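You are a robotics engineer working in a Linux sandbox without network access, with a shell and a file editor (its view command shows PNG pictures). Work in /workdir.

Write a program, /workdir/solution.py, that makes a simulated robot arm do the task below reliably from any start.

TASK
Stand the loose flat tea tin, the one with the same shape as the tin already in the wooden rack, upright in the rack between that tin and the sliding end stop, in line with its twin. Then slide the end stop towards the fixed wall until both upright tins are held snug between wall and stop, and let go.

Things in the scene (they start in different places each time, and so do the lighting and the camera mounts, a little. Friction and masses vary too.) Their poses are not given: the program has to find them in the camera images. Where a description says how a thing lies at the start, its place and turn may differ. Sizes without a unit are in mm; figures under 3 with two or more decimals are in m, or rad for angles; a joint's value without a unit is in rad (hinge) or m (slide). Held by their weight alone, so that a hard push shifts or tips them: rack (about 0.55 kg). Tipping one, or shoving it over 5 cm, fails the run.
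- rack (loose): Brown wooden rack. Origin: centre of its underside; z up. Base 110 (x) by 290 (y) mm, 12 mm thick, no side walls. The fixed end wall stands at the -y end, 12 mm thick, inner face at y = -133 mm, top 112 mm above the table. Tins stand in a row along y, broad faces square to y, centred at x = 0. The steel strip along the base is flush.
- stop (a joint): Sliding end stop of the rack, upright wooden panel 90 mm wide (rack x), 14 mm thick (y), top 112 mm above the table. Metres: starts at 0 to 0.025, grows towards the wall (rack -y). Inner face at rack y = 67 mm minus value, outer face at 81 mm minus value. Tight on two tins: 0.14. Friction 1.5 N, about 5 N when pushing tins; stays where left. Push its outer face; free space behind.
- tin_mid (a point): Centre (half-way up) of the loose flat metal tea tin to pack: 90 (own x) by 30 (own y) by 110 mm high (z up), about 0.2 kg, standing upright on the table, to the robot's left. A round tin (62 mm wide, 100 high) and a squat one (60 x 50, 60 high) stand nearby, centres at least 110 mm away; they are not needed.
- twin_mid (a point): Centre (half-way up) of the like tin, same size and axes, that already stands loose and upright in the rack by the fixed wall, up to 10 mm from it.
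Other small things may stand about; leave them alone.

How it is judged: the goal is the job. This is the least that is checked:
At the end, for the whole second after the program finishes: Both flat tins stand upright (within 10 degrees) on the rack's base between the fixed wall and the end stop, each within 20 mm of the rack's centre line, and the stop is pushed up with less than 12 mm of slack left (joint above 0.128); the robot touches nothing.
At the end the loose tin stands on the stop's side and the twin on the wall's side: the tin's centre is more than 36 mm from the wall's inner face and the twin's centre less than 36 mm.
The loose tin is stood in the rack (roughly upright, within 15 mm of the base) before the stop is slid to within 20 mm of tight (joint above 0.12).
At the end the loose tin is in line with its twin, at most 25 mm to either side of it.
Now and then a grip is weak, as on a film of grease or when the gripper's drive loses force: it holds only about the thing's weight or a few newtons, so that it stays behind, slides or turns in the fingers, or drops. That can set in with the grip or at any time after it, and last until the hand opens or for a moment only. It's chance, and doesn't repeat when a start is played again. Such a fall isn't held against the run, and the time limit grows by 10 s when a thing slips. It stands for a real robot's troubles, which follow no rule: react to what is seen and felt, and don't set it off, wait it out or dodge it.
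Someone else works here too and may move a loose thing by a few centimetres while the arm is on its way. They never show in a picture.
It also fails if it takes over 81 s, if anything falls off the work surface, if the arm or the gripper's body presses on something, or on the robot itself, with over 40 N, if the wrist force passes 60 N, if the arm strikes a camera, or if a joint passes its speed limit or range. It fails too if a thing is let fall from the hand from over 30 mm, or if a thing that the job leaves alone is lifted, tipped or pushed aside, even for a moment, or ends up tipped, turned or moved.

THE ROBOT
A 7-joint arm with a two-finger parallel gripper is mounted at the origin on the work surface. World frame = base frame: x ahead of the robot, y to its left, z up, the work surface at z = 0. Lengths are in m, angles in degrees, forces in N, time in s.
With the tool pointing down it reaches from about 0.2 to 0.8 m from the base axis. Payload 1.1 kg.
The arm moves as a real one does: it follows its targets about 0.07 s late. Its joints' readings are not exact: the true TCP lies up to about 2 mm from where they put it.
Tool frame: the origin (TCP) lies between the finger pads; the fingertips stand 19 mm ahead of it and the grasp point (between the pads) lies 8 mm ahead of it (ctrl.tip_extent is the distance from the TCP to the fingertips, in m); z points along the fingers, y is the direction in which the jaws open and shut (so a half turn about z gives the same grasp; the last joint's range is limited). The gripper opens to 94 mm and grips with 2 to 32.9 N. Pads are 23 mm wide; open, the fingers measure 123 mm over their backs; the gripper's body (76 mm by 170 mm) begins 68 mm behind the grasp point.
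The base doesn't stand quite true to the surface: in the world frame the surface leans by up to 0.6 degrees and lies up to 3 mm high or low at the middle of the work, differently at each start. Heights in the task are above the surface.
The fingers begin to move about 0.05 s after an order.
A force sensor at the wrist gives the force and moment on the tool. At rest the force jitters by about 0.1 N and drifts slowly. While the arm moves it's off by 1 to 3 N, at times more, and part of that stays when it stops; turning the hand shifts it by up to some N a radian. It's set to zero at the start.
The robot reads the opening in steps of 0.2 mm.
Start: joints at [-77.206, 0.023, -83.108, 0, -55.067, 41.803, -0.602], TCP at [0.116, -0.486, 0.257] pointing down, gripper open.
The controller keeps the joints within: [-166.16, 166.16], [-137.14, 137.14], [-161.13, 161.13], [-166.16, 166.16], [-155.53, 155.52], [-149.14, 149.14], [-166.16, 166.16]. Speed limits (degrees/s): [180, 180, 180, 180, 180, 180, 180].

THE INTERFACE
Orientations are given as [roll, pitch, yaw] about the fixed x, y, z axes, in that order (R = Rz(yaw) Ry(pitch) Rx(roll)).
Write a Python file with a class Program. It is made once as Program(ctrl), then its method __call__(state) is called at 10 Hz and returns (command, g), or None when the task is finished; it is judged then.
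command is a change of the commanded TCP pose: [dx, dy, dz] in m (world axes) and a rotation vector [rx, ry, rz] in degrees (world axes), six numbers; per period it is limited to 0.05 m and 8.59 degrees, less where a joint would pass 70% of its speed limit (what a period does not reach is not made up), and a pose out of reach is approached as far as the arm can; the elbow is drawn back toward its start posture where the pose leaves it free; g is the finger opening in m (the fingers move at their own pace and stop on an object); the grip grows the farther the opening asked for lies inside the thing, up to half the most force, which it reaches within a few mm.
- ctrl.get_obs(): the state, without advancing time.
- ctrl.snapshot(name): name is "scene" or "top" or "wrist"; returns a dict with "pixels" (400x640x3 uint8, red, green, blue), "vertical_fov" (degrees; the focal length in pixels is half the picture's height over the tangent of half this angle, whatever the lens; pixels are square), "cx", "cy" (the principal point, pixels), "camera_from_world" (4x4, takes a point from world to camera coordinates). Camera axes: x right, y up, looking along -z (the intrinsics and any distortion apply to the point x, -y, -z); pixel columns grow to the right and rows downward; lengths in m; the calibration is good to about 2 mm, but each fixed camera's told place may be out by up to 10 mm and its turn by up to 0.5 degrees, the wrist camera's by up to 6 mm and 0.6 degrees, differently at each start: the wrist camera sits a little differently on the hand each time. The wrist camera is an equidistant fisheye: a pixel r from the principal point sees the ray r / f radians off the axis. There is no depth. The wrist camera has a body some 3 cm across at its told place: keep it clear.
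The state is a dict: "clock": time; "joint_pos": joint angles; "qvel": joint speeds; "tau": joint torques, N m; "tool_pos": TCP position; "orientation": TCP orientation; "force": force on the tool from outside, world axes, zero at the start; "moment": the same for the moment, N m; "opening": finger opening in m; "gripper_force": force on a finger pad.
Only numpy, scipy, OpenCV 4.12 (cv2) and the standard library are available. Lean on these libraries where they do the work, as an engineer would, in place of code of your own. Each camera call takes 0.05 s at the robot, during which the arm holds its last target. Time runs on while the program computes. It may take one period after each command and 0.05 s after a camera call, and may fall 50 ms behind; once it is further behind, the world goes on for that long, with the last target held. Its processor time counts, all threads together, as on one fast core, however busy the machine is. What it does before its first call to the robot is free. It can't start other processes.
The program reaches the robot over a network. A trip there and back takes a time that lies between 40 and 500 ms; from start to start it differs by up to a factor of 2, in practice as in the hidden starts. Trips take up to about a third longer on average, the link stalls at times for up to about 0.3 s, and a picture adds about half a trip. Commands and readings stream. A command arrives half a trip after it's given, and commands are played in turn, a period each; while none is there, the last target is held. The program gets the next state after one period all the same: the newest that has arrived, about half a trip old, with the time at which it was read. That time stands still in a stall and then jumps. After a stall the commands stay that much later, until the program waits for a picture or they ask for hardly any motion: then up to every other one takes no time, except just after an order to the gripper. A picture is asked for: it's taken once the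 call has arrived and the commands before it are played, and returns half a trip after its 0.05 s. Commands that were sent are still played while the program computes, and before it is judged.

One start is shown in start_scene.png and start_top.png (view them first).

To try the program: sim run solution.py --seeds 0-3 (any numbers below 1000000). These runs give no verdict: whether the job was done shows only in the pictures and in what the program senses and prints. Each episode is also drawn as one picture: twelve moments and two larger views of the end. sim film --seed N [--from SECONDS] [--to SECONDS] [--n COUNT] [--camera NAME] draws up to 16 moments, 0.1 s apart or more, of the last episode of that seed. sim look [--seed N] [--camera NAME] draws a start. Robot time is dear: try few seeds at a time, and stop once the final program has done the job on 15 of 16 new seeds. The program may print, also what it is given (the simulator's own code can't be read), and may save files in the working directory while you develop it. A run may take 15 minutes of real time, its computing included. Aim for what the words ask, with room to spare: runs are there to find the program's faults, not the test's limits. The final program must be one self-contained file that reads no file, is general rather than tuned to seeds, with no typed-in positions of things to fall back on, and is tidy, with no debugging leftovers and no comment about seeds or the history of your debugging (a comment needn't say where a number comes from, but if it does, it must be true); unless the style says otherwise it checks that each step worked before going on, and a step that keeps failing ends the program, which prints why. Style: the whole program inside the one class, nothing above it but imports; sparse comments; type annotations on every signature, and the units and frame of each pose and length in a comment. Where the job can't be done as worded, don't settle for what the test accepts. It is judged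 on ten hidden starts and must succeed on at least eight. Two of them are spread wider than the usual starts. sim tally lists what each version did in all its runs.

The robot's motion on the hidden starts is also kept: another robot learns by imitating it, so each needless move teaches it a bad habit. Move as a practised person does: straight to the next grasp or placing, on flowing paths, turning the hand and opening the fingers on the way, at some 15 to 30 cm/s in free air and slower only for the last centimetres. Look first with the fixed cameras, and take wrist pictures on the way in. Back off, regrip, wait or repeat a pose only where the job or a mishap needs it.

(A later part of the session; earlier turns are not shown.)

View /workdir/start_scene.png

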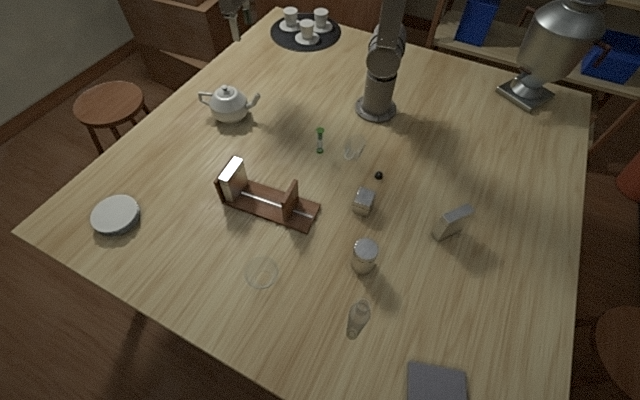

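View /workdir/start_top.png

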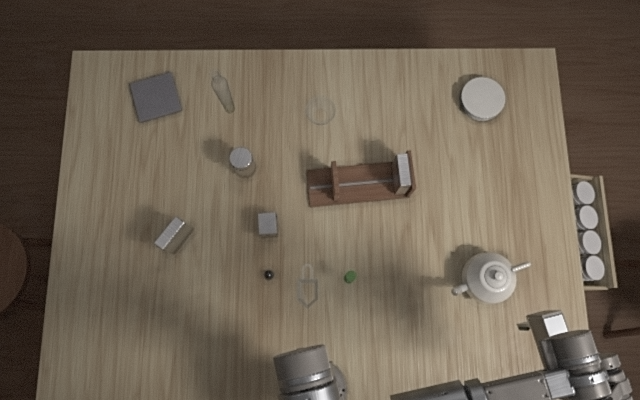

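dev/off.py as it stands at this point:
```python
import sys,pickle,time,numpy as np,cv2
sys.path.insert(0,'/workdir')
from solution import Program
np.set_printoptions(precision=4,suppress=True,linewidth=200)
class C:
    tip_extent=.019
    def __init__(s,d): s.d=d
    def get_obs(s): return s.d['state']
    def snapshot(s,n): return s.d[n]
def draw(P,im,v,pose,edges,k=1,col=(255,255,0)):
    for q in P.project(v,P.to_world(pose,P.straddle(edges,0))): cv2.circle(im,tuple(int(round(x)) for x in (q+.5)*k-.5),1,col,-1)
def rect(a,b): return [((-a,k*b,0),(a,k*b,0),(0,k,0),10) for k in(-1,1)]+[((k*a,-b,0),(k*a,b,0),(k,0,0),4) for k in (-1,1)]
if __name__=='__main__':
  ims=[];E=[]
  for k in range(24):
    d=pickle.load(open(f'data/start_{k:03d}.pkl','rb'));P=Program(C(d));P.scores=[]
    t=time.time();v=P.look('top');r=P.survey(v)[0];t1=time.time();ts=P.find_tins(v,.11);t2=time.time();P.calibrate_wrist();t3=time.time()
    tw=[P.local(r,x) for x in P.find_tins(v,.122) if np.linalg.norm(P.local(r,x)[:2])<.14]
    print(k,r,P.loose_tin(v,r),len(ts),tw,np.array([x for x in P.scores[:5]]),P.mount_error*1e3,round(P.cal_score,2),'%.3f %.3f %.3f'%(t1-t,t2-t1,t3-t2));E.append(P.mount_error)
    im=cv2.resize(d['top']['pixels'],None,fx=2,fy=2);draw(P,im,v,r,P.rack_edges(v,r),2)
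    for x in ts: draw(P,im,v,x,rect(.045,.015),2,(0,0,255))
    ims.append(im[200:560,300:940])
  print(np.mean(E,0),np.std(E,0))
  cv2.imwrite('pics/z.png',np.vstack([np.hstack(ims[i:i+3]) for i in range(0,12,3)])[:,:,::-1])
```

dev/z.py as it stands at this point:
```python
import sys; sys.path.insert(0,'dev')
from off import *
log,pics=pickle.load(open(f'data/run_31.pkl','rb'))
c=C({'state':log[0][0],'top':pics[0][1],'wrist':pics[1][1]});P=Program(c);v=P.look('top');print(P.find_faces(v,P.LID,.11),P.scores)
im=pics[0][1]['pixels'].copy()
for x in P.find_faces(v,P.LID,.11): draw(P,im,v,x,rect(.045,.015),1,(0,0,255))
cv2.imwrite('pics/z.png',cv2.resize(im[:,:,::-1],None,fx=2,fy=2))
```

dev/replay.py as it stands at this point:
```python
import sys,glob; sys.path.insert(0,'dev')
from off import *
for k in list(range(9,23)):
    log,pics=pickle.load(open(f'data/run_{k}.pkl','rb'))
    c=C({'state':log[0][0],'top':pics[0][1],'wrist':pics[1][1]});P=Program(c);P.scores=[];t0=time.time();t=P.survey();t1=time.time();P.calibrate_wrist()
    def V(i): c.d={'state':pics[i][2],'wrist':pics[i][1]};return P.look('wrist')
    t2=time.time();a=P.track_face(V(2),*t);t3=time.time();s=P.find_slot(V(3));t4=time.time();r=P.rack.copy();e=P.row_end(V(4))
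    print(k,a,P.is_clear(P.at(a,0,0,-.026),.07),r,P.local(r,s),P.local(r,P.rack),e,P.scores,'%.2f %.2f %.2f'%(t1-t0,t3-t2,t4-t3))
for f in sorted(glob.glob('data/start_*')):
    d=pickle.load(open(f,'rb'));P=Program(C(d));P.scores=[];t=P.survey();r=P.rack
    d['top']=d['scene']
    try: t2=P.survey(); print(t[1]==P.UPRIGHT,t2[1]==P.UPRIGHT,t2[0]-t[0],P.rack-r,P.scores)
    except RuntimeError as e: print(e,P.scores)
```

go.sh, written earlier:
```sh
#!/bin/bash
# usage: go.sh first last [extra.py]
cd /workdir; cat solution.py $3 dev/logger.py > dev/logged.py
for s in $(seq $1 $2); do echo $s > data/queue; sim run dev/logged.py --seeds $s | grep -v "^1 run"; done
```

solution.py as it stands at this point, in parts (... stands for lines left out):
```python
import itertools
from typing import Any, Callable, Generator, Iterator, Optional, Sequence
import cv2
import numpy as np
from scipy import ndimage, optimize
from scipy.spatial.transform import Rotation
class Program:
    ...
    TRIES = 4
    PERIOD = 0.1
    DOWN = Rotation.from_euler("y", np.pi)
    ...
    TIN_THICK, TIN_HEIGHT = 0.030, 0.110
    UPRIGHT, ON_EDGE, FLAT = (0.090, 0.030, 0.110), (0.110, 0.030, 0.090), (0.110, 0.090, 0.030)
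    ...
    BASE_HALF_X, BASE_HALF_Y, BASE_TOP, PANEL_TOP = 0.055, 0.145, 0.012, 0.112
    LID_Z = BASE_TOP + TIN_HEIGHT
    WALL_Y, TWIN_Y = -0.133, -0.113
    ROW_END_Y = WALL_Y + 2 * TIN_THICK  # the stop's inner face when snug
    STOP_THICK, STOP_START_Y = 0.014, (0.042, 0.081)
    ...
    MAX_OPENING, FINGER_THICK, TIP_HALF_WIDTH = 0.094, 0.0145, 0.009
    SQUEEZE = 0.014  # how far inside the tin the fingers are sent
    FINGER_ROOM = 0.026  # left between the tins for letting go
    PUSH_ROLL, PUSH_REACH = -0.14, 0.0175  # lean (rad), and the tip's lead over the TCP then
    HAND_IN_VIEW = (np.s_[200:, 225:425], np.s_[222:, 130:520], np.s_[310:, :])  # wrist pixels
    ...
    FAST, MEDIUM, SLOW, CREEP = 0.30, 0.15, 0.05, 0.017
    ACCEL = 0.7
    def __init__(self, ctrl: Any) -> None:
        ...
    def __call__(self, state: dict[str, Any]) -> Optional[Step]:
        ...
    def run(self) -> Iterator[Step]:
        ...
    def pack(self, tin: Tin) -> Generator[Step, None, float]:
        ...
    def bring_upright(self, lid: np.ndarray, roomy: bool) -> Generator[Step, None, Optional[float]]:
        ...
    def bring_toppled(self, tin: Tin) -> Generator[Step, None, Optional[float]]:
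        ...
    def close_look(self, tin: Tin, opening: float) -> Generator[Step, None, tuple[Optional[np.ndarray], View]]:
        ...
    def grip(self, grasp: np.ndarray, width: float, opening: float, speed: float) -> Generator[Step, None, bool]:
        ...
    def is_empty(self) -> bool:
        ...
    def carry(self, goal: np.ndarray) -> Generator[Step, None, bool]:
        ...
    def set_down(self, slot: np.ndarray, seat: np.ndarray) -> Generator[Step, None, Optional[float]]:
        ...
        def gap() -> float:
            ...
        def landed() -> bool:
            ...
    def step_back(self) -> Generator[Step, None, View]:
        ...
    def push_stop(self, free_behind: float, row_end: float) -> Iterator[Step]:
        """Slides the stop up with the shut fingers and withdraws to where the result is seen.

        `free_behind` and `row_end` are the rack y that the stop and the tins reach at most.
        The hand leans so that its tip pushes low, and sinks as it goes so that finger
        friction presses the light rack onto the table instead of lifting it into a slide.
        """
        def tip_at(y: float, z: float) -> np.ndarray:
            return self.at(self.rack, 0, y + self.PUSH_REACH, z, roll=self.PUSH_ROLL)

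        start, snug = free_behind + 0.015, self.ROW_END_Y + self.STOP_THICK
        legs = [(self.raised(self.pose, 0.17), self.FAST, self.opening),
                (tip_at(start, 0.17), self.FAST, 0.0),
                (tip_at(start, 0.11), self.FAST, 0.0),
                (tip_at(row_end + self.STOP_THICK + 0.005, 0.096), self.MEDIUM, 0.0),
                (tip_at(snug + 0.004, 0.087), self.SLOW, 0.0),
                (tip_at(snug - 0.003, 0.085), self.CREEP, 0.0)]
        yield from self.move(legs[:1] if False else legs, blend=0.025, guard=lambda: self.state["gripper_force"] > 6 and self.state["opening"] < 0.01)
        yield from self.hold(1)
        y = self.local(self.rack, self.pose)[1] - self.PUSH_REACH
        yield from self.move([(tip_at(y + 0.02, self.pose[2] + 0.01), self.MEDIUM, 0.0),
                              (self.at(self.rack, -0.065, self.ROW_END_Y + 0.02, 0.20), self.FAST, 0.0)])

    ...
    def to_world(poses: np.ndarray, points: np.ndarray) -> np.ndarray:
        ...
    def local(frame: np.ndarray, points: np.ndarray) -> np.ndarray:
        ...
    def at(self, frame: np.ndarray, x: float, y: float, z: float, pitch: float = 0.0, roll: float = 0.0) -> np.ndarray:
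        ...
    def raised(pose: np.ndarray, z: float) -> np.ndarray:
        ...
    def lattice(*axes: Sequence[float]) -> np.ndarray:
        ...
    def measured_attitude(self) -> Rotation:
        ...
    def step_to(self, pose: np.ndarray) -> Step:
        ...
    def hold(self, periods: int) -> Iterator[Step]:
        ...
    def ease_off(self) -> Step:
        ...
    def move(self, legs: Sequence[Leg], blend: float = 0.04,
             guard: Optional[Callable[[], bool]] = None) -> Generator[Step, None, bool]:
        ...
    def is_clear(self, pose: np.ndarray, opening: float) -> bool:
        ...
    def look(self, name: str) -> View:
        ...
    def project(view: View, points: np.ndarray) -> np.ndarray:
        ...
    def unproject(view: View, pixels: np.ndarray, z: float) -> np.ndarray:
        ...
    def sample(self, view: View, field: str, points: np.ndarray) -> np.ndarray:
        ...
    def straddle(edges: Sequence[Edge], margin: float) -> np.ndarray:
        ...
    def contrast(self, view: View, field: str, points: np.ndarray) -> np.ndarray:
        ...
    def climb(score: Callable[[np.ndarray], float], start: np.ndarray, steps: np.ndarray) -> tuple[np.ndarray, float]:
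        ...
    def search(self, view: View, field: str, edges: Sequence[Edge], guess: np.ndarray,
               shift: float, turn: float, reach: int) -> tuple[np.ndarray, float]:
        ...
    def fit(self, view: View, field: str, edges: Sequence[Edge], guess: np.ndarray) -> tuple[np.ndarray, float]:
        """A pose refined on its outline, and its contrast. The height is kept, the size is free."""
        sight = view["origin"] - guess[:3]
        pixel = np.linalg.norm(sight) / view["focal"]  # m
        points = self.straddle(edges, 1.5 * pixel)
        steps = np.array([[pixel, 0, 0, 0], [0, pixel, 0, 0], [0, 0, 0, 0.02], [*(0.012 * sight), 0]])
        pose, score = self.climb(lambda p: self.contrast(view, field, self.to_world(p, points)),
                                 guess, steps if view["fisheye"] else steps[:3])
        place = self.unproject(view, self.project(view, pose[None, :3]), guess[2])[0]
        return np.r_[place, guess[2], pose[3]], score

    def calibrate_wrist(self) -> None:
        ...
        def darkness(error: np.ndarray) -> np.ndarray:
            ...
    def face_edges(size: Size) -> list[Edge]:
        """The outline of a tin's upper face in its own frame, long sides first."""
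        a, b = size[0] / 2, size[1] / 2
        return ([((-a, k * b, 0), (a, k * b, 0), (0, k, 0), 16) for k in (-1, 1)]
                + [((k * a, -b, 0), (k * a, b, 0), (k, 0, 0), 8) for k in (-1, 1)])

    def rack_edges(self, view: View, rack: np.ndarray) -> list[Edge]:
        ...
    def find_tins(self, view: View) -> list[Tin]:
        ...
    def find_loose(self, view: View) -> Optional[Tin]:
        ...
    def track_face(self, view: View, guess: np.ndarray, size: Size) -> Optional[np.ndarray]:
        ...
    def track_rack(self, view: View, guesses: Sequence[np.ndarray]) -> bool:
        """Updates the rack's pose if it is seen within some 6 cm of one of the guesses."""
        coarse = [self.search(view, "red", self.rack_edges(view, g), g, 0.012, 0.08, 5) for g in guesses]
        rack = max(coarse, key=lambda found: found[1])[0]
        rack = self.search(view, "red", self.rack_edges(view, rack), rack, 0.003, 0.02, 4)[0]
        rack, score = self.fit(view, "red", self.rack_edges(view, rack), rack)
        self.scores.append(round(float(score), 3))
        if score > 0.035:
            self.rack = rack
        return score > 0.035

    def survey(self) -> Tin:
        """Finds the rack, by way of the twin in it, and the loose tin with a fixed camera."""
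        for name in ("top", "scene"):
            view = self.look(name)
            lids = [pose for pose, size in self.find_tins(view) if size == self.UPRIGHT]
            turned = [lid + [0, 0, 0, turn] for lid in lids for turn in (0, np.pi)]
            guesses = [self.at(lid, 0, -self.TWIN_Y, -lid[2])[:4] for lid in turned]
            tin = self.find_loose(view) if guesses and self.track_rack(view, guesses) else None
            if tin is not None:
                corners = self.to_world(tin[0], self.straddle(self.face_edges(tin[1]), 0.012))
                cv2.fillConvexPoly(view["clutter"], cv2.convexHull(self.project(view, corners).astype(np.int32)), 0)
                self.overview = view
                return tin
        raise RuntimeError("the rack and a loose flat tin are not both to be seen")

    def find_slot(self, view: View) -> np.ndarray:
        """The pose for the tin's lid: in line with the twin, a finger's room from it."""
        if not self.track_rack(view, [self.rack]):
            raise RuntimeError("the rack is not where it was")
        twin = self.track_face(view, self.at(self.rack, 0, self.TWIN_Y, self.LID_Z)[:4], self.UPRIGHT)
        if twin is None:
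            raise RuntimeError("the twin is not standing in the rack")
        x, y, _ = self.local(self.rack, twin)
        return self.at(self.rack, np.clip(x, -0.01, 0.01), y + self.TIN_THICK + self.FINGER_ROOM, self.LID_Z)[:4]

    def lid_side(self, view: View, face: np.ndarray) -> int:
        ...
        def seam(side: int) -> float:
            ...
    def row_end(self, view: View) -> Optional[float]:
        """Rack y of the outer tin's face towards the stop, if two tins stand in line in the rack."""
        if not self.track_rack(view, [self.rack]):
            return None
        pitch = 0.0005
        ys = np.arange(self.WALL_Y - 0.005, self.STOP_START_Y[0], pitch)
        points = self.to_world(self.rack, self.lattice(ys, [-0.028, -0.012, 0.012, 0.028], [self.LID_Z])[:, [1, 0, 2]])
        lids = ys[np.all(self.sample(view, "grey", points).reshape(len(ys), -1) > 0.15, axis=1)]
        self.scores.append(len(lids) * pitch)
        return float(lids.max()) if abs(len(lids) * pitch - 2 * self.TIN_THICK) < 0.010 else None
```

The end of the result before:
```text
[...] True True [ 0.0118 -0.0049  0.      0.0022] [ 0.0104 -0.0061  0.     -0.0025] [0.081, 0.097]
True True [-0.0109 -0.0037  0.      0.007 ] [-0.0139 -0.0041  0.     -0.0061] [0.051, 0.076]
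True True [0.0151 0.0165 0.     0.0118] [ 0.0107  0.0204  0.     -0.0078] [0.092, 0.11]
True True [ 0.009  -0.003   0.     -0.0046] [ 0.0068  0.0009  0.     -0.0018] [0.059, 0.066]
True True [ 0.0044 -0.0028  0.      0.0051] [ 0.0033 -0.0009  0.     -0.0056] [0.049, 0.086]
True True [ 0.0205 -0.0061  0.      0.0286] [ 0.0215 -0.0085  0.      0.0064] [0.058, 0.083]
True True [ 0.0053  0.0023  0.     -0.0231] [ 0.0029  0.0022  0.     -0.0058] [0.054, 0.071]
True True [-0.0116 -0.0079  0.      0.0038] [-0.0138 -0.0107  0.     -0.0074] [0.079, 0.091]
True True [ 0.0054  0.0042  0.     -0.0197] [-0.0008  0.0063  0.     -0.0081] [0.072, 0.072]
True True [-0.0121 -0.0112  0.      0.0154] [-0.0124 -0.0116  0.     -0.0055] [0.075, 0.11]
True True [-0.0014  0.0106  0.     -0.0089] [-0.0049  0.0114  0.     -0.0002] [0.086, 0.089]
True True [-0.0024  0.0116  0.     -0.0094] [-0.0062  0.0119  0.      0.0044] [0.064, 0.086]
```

```bash
cd /workdir; cat > dev/z.py <<'E'
import sys; sys.path.insert(0,'dev')
from off import *
rows=[]
for k,i in ((13,4),(13,0),(7,3),(15,0),(18,4),(9,2)):
    log,pics=pickle.load(open(f'data/run_{k}.pkl','rb'))
    n=pics[i][0];c=C({'state':pics[i][2],n:pics[i][1]});P=Program(c);v=P.look(n)
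    rows.append(np.hstack([pics[i][1]['pixels'][:,:,::-1]]+[cv2.cvtColor(np.clip(np.nan_to_num(v[f])*g,0,255).astype(np.uint8),cv2.COLOR_GRAY2BGR) for f,g in (('red',1275),('grey',600))])[:280])
cv2.imwrite('pics/z.png',np.vstack(rows))
E
python3 dev/z.py
```

View /workdir/pics/z.png

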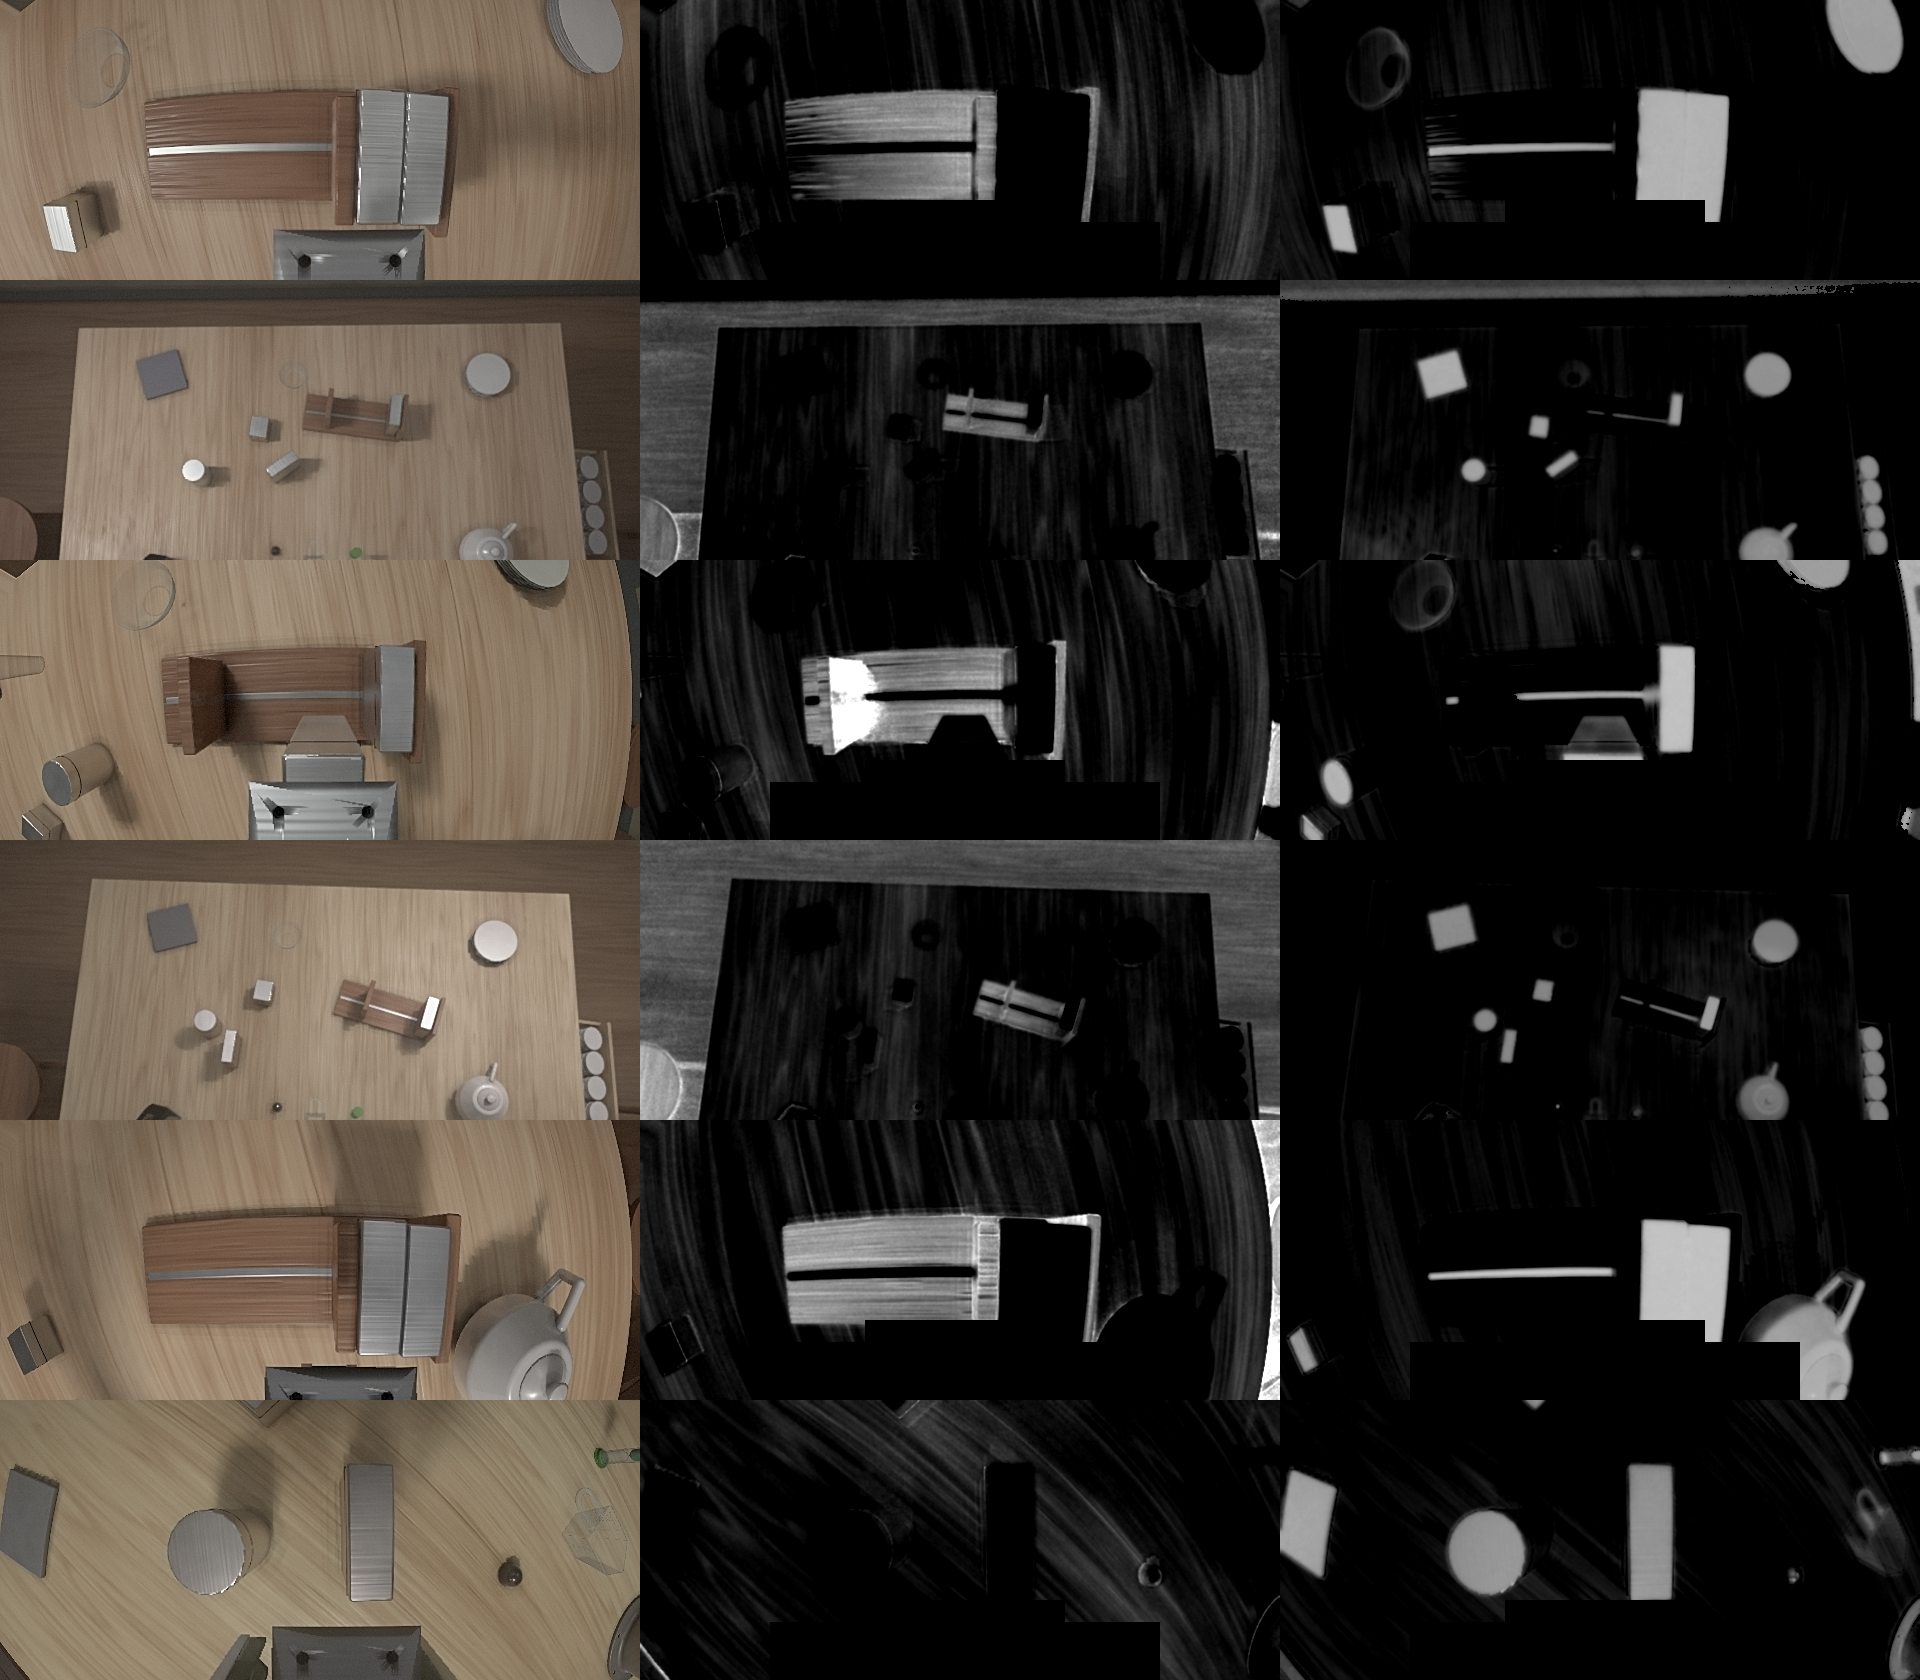

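```bash
cd /workdir; python3 - <<'E'
s=open('solution.py').read()
def rep(a,b):
    global s
    assert s.count(a)==1,(a,s.count(a)); s=s.replace(a,b)
rep('''        points = self.straddle(edges, 1.5 * pixel)
''','')
rep('''        pose, score = self.climb(lambda p: self.contrast(view, field, self.to_world(p, points)),
                                 guess, steps if view["fisheye"] else steps[:3])
''','''        pose = guess
        for margin in (3.0, 1.5) if view["fisheye"] else (1.5,):
            points = self.straddle(edges, margin * pixel)
            pose, score = self.climb(lambda p: self.contrast(view, field, self.to_world(p, points)),
                                     pose, steps if view["fisheye"] else steps[:3])
''')
rep('''        a, b = size[0] / 2, size[1] / 2
''','''        a, b = np.array(size[:2]) / 2 - 0.0007  # less the rounded rim
''')
rep("some 6 cm of one of the guesses","some 3 cm of one of the guesses")
rep("g, 0.012, 0.08, 5)","g, 0.008, 0.05, 3)")
rep("0.003, 0.02, 4)","0.003, 0.02, 2)")
s=s.replace("score > 0.035","score > 0.02")
rep('''            turned = [lid + [0, 0, 0, turn] for lid in lids for turn in (0, np.pi)]
            guesses = [self.at(lid, 0, -self.TWIN_Y, -lid[2])[:4] for lid in turned]
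''','''            guesses = [self.rack_around(lid + [0, 0, 0, turn]) for lid in lids for turn in (0, np.pi)]
''')
rep('''    def survey(self)''','''    def rack_around(self, twin: np.ndarray) -> np.ndarray:
        """The rack's rough pose, given its twin's."""
        return self.at(twin, 0, -self.TWIN_Y, -twin[2])[:4]

    def survey(self)''')
rep('''        if not self.track_rack(view, [self.rack]):
            raise RuntimeError("the rack is not where it was")
''','')
rep('''standing in the rack")
''','''standing in the rack")
        if not self.track_rack(view, [self.rack, self.rack_around(twin)]):
            raise RuntimeError("the rack is not to be seen around the twin")
''')
rep('''        points = self.to_world(self.rack, self.lattice(ys, [-0.028, -0.012, 0.012, 0.028], [self.LID_Z])[:, [1, 0, 2]])
        lids = ys[np.all(self.sample(view, "grey", points).reshape(len(ys), -1) > 0.15, axis=1)]
''','''        points = self.to_world(self.rack, self.lattice([-0.028, -0.012, 0.012, 0.028], ys, [self.LID_Z]))
        is_lid = np.all(self.sample(view, "grey", points).reshape(-1, len(ys)) > 0.16, axis=0)
        lids = ys[ndimage.binary_opening(is_lid, np.ones(20))]
''')
rep('''        yield from self.move(legs[:1] if False else legs, blend=0.025, guard=lambda: self.state["gripper_force"] > 6 and self.state["opening"] < 0.01)
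''','''        yield from self.move(legs, blend=0.025, guard=jammed)
''')
rep('''        start, snug = free''','''        def jammed() -> bool:
            return self.state["opening"] < 0.01 and np.linalg.norm(self.state["force"]) > 15

        start, snug = free''')
open('solution.py','w').write(s)
E
python3 dev/replay.py | head -14 | sed 's/array//g; s/, dtype=float32//g'
for p in "30 3" "32 9" "33 13" "34 17"; do set -- $p; echo $2 > data/when; dev/go.sh $1 $1 dev/drop.py; done
```

```text
9 [ 0.4701  0.2165  0.11   -0.8375] True [ 0.5134 -0.169   0.      0.1721] [ 0.0016 -0.0529  0.122 ] [-0.0001 -0.0031  0.    ] None [0.084, ([0.24, 0.24, 0.  , 0.21]), ([0.25, 0.23, 0.07, 0.24]), 0.066, 0.049, 0.0115] 0.09 0.07 0.10
10 [ 0.4463  0.2393  0.11   -0.1812] True [ 0.5681 -0.1626  0.     -0.2085] [-0.0024 -0.0564  0.122 ] [-0.0002 -0.0022  0.    ] None [0.074, ([0.29, 0.28, 0.29, 0.29]), ([0.3 , 0.28, 0.03, 0.3 ]), 0.089, 0.08, 0.0] 0.13 0.07 0.10
11 [0.5488 0.2589 0.11   0.1502] True [ 0.4006 -0.245   0.     -0.2803] [ 0.0014 -0.0584  0.122 ] [ 0.0011 -0.0062  0.    ] None [0.081, ([0.27, 0.27, 0.26, 0.26]), ([0.28, 0.27, 0.25, 0.24]), 0.075, 0.06, 0.012] 0.08 0.04 0.08
12 [ 0.6839  0.0583  0.11   -0.3159] True [ 0.4377 -0.1004  0.     -0.1932] [-0.0028 -0.0575  0.122 ] [ 0.0003 -0.0016  0.    ] None [0.092, ([0.25, 0.25, 0.25, 0.26]), ([0.28, 0.26, 0.16, 0.28]), 0.096, 0.085, 0.0] 0.08 0.06 0.10
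13 [ 0.5212  0.082   0.11   -0.9559] True [ 0.6981 -0.0956  0.     -0.1407] [ 0.0024 -0.055   0.122 ] [ 0.0006 -0.002   0.    ] None [0.051, ([0.28, 0.27, 0.28, 0.28]), ([0.29, 0.27, 0.17, 0.29]), 0.053, 0.034, 0.0115] 0.07 0.07 0.12
14 [0.4868 0.4228 0.11   0.0117] True [ 0.5058 -0.2626  0.      0.2225] [-0.     -0.0549  0.122 ] [ 0.0003 -0.0012  0.    ] None [0.059, ([0.25, 0.26, 0.24, 0.26]), ([0.28, 0.25, 0.18, 0.27]), 0.055, 0.052, 0.0] 0.08 0.08 0.09
15 [ 0.4581  0.2644  0.11   -0.0904] True [ 0.596  -0.1733  0.     -0.2686] [-0.0007 -0.0543  0.122 ] [ 0.0011 -0.0019  0.    ] None [0.049, ([0.25, 0.25, 0.24, 0.25]), ([0.26, 0.25, 0.24, 0.26]), 0.065, 0.058, 0.0] 0.07 0.07 0.10
16 [ 0.5567  0.3024  0.11   -0.8396] True [ 0.6047 -0.1454  0.     -0.0934] [-0.003 -0.056  0.122] [ 0.0007 -0.0042  0.    ] None [0.092, ([0.2 , 0.26, 0.23, 0.28]), ([0.28, 0.24, 0.  , 0.27]), 0.084, 0.079, 0.0] 0.08 0.07 0.10
17 [ 0.4439  0.0954  0.11   -0.5195] True [ 0.581  -0.1686  0.     -0.0823] [-0.0026 -0.0575  0.122 ] [ 0.0011 -0.0034  0.    ] None [0.058, ([0.29, 0.28, 0.27, 0.29]), ([0.29, 0.27, 0.29, 0.29]), 0.072, 0.061, 0.0] 0.08 0.06 0.10
18 [0.595  0.2641 0.11   0.3033] True [ 0.424  -0.2235  0.     -0.2532] [-0.0015 -0.0561  0.122 ] [ 0.0002 -0.0042  0.    ] None [0.054, ([0.32, 0.32, 0.32, 0.  ]), ([0.32, 0.31, 0.24, 0.31]), 0.055, 0.047, 0.0125] 0.08 0.06 0.10
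19 [0.6243 0.268  0.11   0.2896] True [ 0.5275 -0.2177  0.     -0.2659] [-0.0001 -0.0559  0.122 ] [-0.0003 -0.003   0.    ] None [0.079, ([0.28, 0.26, 0.  , 0.28]), ([0.3 , 0.29, 0.2 , 0.3 ]), 0.078, 0.077, 0.0] 0.12 0.08 0.11
20 [ 0.4838  0.2464  0.11   -0.4217] True [ 0.5852 -0.2338  0.      0.0185] [-0.0028 -0.0607  0.122 ] [ 0.0006 -0.0023  0.    ] None [0.072, ([0.21, 0.21, 0.  , 0.26]), ([0.28, 0.26, 0.03, 0.27]), 0.088, 0.073, 0.0] 0.08 0.06 0.09
21 [0.4813 0.2889 0.11   0.2504] True [ 0.6114 -0.2133  0.     -0.2444] [ 0.0045 -0.0567  0.122 ] [ 0.0003 -0.0048  0.    ] None [0.075, ([0.26, 0.25, 0.  , 0.24]), ([0.25, 0.24, 0.22, 0.24]), 0.088, 0.076, 0.0] 0.08 0.07 0.10
22 [ 0.4438  0.0645  0.11   -0.4716] True [ 0.5491 -0.162   0.      0.1035] [ 0.0036 -0.0524  0.122 ] [-0.0002 -0.0029  0.    ] None [0.086, ([0.3 , 0.3 , 0.3 , 0.28]), ([0.3 , 0.28, 0.3 , 0.3 ]), 0.085, 0.072, 0.0] 0.11 0.06 0.09
seed 30: ran (21.52 s, 0.2 s of it while the program computed)
  peaks (forces smoothed over 0.04 s; joint_speed as a share of its limit): {'wrist_N': 13.37, 'joint_speed': 0.19}
  printed:
    The tin did not go in as planned; looking for it.
    Done, slack 0.0 mm.
seed 30 drawn, picture: /workdir/pics/film_59_30.png
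seed 32: ran (31.11 s, 0.1 s of it while the program computed)
  peaks (forces smoothed over 0.04 s; joint_speed as a share of its limit): {'wrist_N': 18.34, 'joint_speed': 0.56}
  printed:
    The tin did not go in as planned; looking for it.
    The tin did not go in as planned; looking for it.
    Done, slack 0.0 mm.
seed 32 drawn, picture: /workdir/pics/film_60_32.png
seed 33: ran (33.79 s, 0.26 s of it while the program computed)
  peaks (forces smoothed over 0.04 s; joint_speed as a share of its limit): {'wrist_N': 8.6, 'joint_speed': 0.7}; upsets: ['tin was moved 18 mm at 3.5 s']
  printed:
    The tin did not go in as planned; looking for it.
    The tin did not go in as planned; looking for it.
    Done, slack 0.5 mm.
seed 33 drawn, picture: /workdir/pics/film_61_33.png
seed 34: ran (34.58 s, 0.22 s of it while the program computed)
  peaks (forces smoothed over 0.04 s; joint_speed as a share of its limit): {'wrist_N': 16.96, 'joint_speed': 0.67}
  printed:
    The tin did not go in as planned; looking for it.
    The tin did not go in as planned; looking for it.
    Done, slack 0.0 mm.
seed 34 drawn, picture: /workdir/pics/film_62_34.png
```

```bash
cd /workdir; sim film --seed 33 --from 13 --to 26 --n 16;  sim film --seed 34 --from 14 --to 28 --n 16
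```

View /workdir/pics/film_61_33.png

View /workdir/pics/film_62_34.png

```text
picture: /workdir/pics/part_0_33.png
picture: /workdir/pics/part_1_34.png
```

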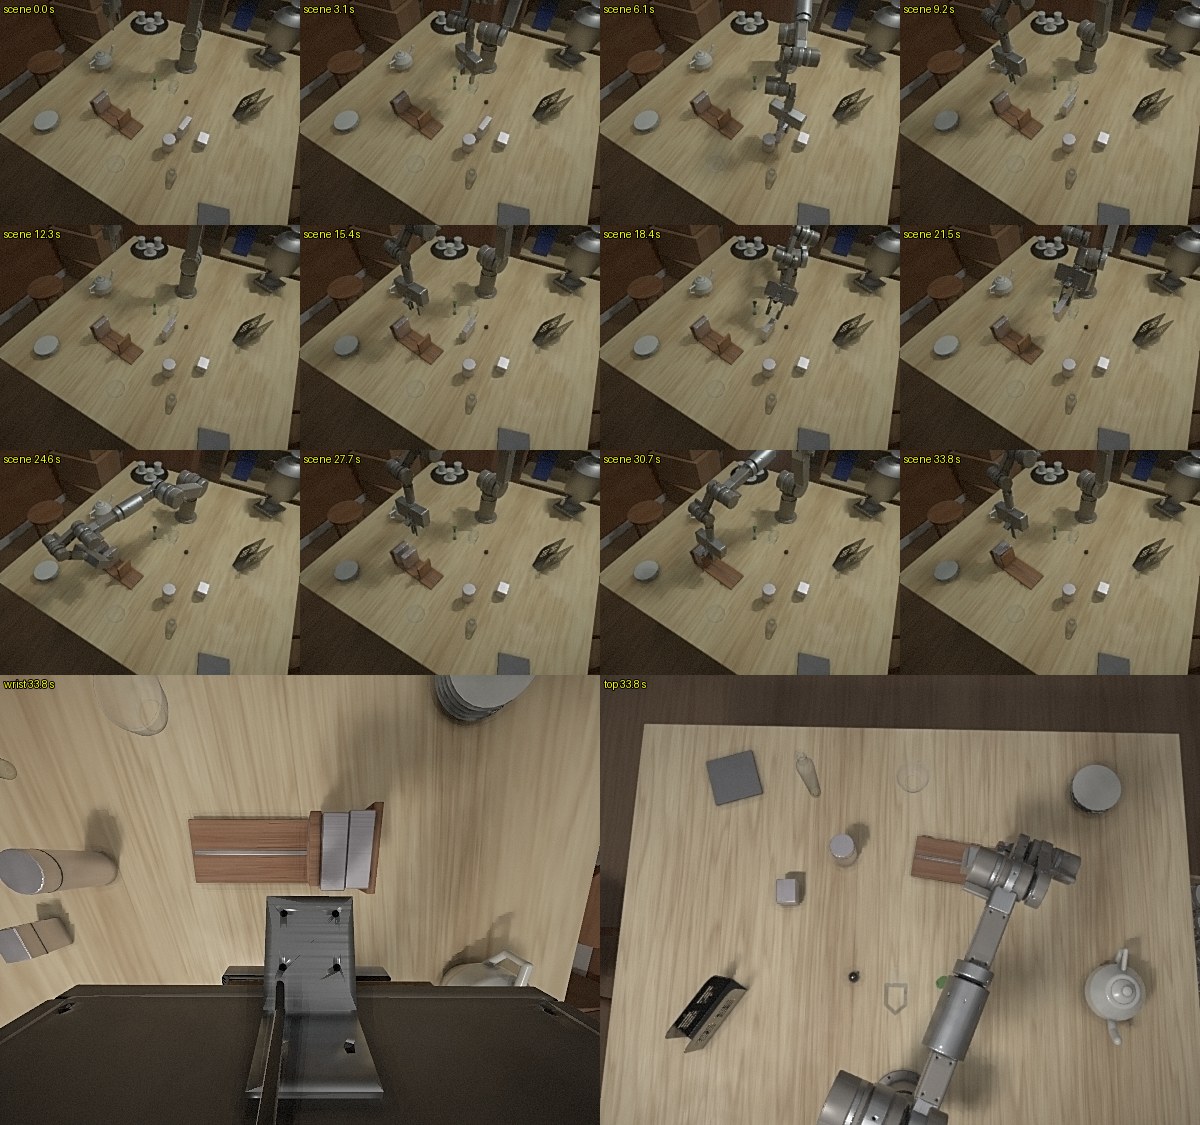

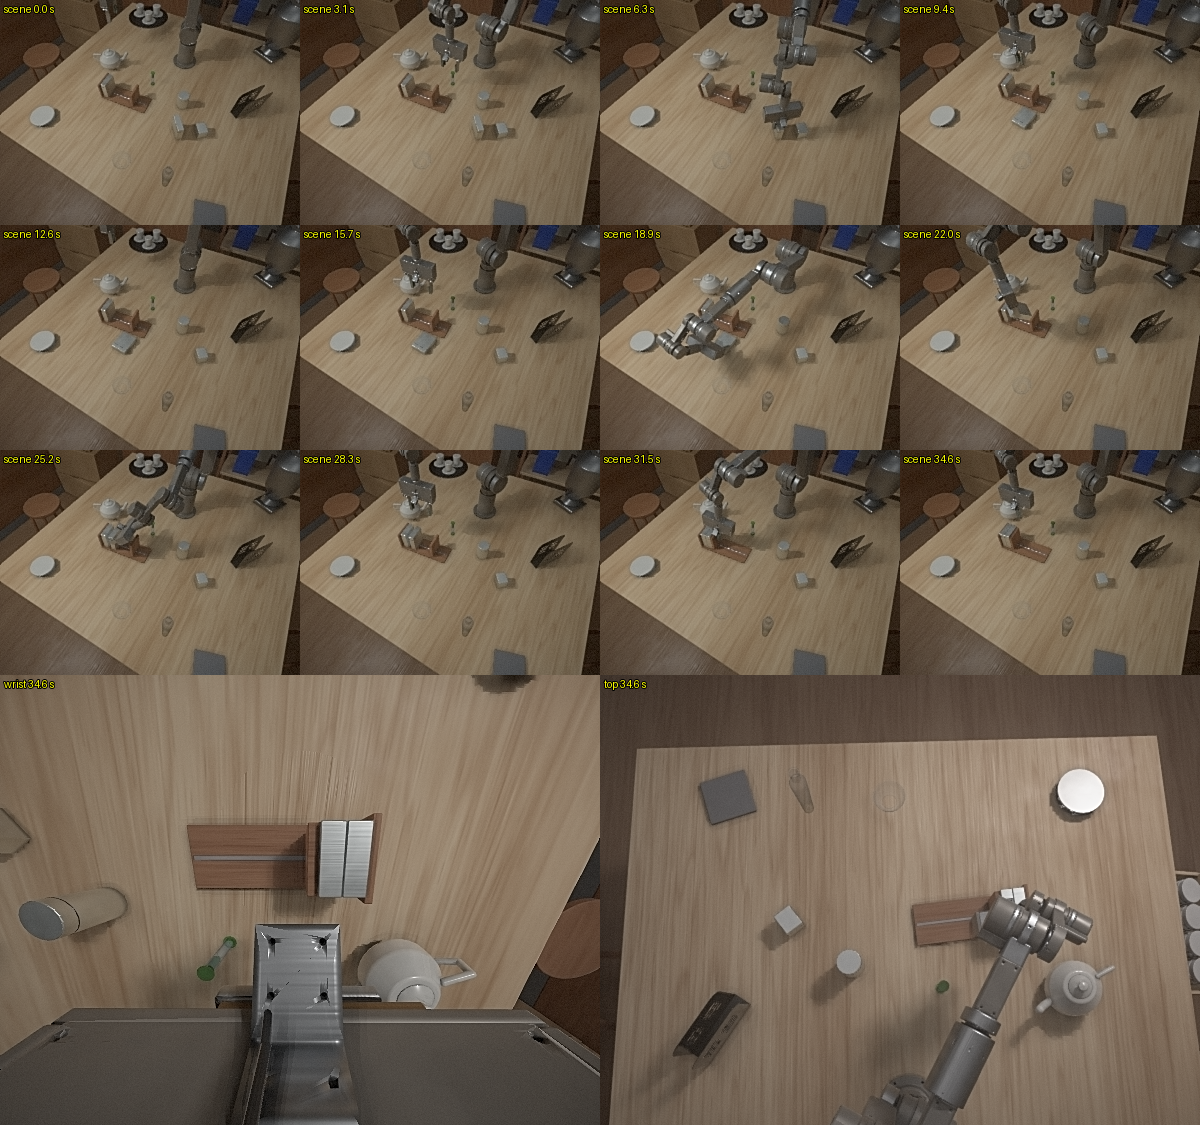

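```bash
cd /workdir; python3 - <<'E'
import pickle,numpy as np
from scipy.spatial.transform import Rotation as R
np.set_printoptions(precision=3,suppress=True,linewidth=200)
for k in (32,33,34):
    log,pics=pickle.load(open(f'data/run_{k}.pkl','rb'))
    for n,r,s,p in pics: print(k,n,'%.1f'%s['clock'],(s['tool_pos']-p[:3])*1e3,np.degrees((R.from_euler('xyz',s['orientation'],degrees=True)*R.from_euler('y',np.pi).inv()).as_euler('ZYX')-p[3:]))
    for s,p,g in log[::2]:
        if np.abs(s['qvel']).max()>85: print('   %.1f'%s['clock'],p,s['joint_pos'].round(0),s['qvel'].round(0))
    Q=np.array([l[0]['joint_pos'] for l in log]);print(Q.min(0).round(),Q.max(0).round())
E
```

View /workdir/pics/part_1_34.png

```text
32 top 0.2 [-0.007 -0.004 -0.01 ] [ 0.001  0.001 -0.   ]
32 wrist 0.6 [-0.004 -0.004 -0.006] [ 0. -0.  0.]
32 wrist 4.2 [-1.31  -0.505  1.142] [ 0.004 -0.083 -0.001]
32 wrist 8.9 [-0.213 -1.196  1.031] [-0.085 -0.12  -0.012]
32 wrist 9.7 [-0.497  0.654  0.415] [0.135 0.    0.006]
32 wrist 12.2 [ 0.049 -0.826  0.122] [ 0.008 -0.032 -0.039]
32 wrist 24.9 [-11.615  -5.544  -1.037] [ 0.117 -0.448 -0.251]
32 wrist 29.7 [-13.908  -7.047  -4.859] [-0.008 -0.028 -0.358]
   13.3 [0.675 0.261 0.112 1.25  0.782 0.   ] [ 30.  66. -20. -26. -34.  86. -49.] [ 15.  78.  89. -41.  49.  98. -13.]
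   23.4 [ 0.542 -0.145  0.224 -0.607 -0.248  0.   ] [  2.   0. -96. -29. -45.  29.  73.] [-25. -27. -11.  43.   1. -18. -93.]
   23.5 [ 0.533 -0.144  0.231 -0.4   -0.145  0.   ] [ -3.  -3. -96. -20. -45.  27.  55.] [ -28.  -12.   -0.   49.    0.   -3. -100.]
   23.8 [ 0.526 -0.143  0.237 -0.216 -0.053  0.   ] [ -9.  -4. -95. -11. -46.  28.  34.] [-25.  -0.  14.  41.  -7.  12. -93.]
[ -77.  -19. -104.  -44.  -62.   27.  -58.] [ 32.  85.  -0.   0.   1. 133. 116.]
33 top 0.2 [-0.003  0.003  0.004] [-0.    -0.001  0.   ]
33 wrist 0.6 [-0.014  0.018 -0.012] [ 0.001  0.002 -0.   ]
33 wrist 4.2 [-1.051 -0.505  1.455] [-0.029 -0.101  0.076]
33 wrist 9.4 [-0.267 -1.168  0.846] [-0.078 -0.095  0.003]
33 top 12.2 [-0.525  0.368  0.749] [-0.052 -0.082  0.014]
33 wrist 15.3 [-0.44   0.016  0.731] [ 0.012 -0.071  0.007]
33 wrist 17.4 [0.764 0.344 1.119] [ 0.077 -0.137  0.052]
33 wrist 27.3 [-4.324  4.976  1.751] [ 0.097 -2.349 -0.19 ]
33 wrist 32.4 [-2.61   5.093  1.947] [ 0.125 -2.459 -0.161]
   22.8 [ 0.618 -0.209  0.26  -0.148  0.747  0.   ] [-14.  44. -32.  -4. -55.  77.  -9.] [ -6.  82.  99. -13.  40. 105. -13.]
   22.9 [ 0.624 -0.216  0.26  -0.15   0.785  0.   ] [-15.  61. -12.  -7. -44. 100. -11.] [ -4.  79.  91. -17.  80. 125. -16.]
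   23.1 [ 0.624 -0.216  0.247 -0.15   0.785  0.   ] [-16.  73.  -0. -10. -22. 126. -14.] [ -4.  31.  16.  -6. 123. 119.  -6.]
   26.1 [ 0.559 -0.196  0.228 -0.15   0.194  0.   ] [-17.  50. -35.  -6. -32.  94. -11.] [ -3. -88. -99.  11. -25. -93.   5.]
[ -77.  -70. -159.  -39.  -74.   -7.  -15.] [ 43.  75.   0.   0.  -3. 143.  62.]
34 top 0.2 [-0.004  0.006 -0.016] [-0.     0.002  0.   ]
34 wrist 0.6 [ 0.005 -0.012 -0.015] [-0.001 -0.001 -0.   ]
34 wrist 4.6 [-0.259 -0.624  1.14 ] [ 0.011 -0.112 -0.043]
34 wrist 10.0 [-0.215 -1.01   0.41 ] [-0.071 -0.071  0.001]
34 top 12.7 [0.129 0.251 0.95 ] [-0.034 -0.081  0.091]
34 wrist 15.5 [-0.085 -0.16   0.827] [ 0.042 -0.089 -0.031]
34 wrist 17.0 [ 0.092 -0.128  0.653] [ 0.04  -0.079  0.01 ]
34 wrist 28.3 [ 0.234 -0.094  1.42 ] [ 0.021 -0.173  0.001]
34 wrist 33.2 [-0.262  0.339 -0.094] [ 0.049 -0.033  0.043]
   18.0 [ 0.639 -0.101  0.124 -0.056  0.766  0.   ] [ -9.  42. -48.  -3. -48.  67.  -7.] [  5.  85. 100.  -5.  12.  86.   3.]
   18.2 [ 0.642 -0.101  0.099 -0.057  0.785  0.   ] [ -8.  61. -25.  -4. -42.  89.  -6.] [  3.  82. 100.  -5.  38. 102.   0.]
   21.4 [ 0.591 -0.137  0.26  -0.513  0.28   0.   ] [-10.  57. -21.   0. -26. 111.   0.] [-14. -76. -91.  22. -39. -96.  35.]
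   26.4 [ 0.455 -0.214  0.211 -0.81  -0.452  0.   ] [   1.  -11. -111.  -39.  -48.   23.   82.] [-28. -39. -14.  43.  -0. -29. -96.]
   26.6 [ 0.446 -0.215  0.218 -0.604 -0.349  0.   ] [  -6.  -18. -112.  -28.  -48.   19.   60.] [ -40.  -21.    0.   60.   -3.  -16. -117.]
   26.8 [ 0.438 -0.215  0.224 -0.399 -0.247  0.   ] [ -14.  -20. -111.  -16.  -49.   18.   36.] [ -41.   -2.   15.   61.   -7.   -0. -117.]
   27.0 [ 0.429 -0.216  0.231 -0.193 -0.144  0.   ] [ -22.  -19. -107.   -5.  -51.   20.   15.] [-32.  11.  22.  42.  -9.  20. -99.]
[ -77.  -25. -112.  -49.  -64.   18.  -35.] [ 19.  78.  -3.   4. -16. 131. 110.]
```

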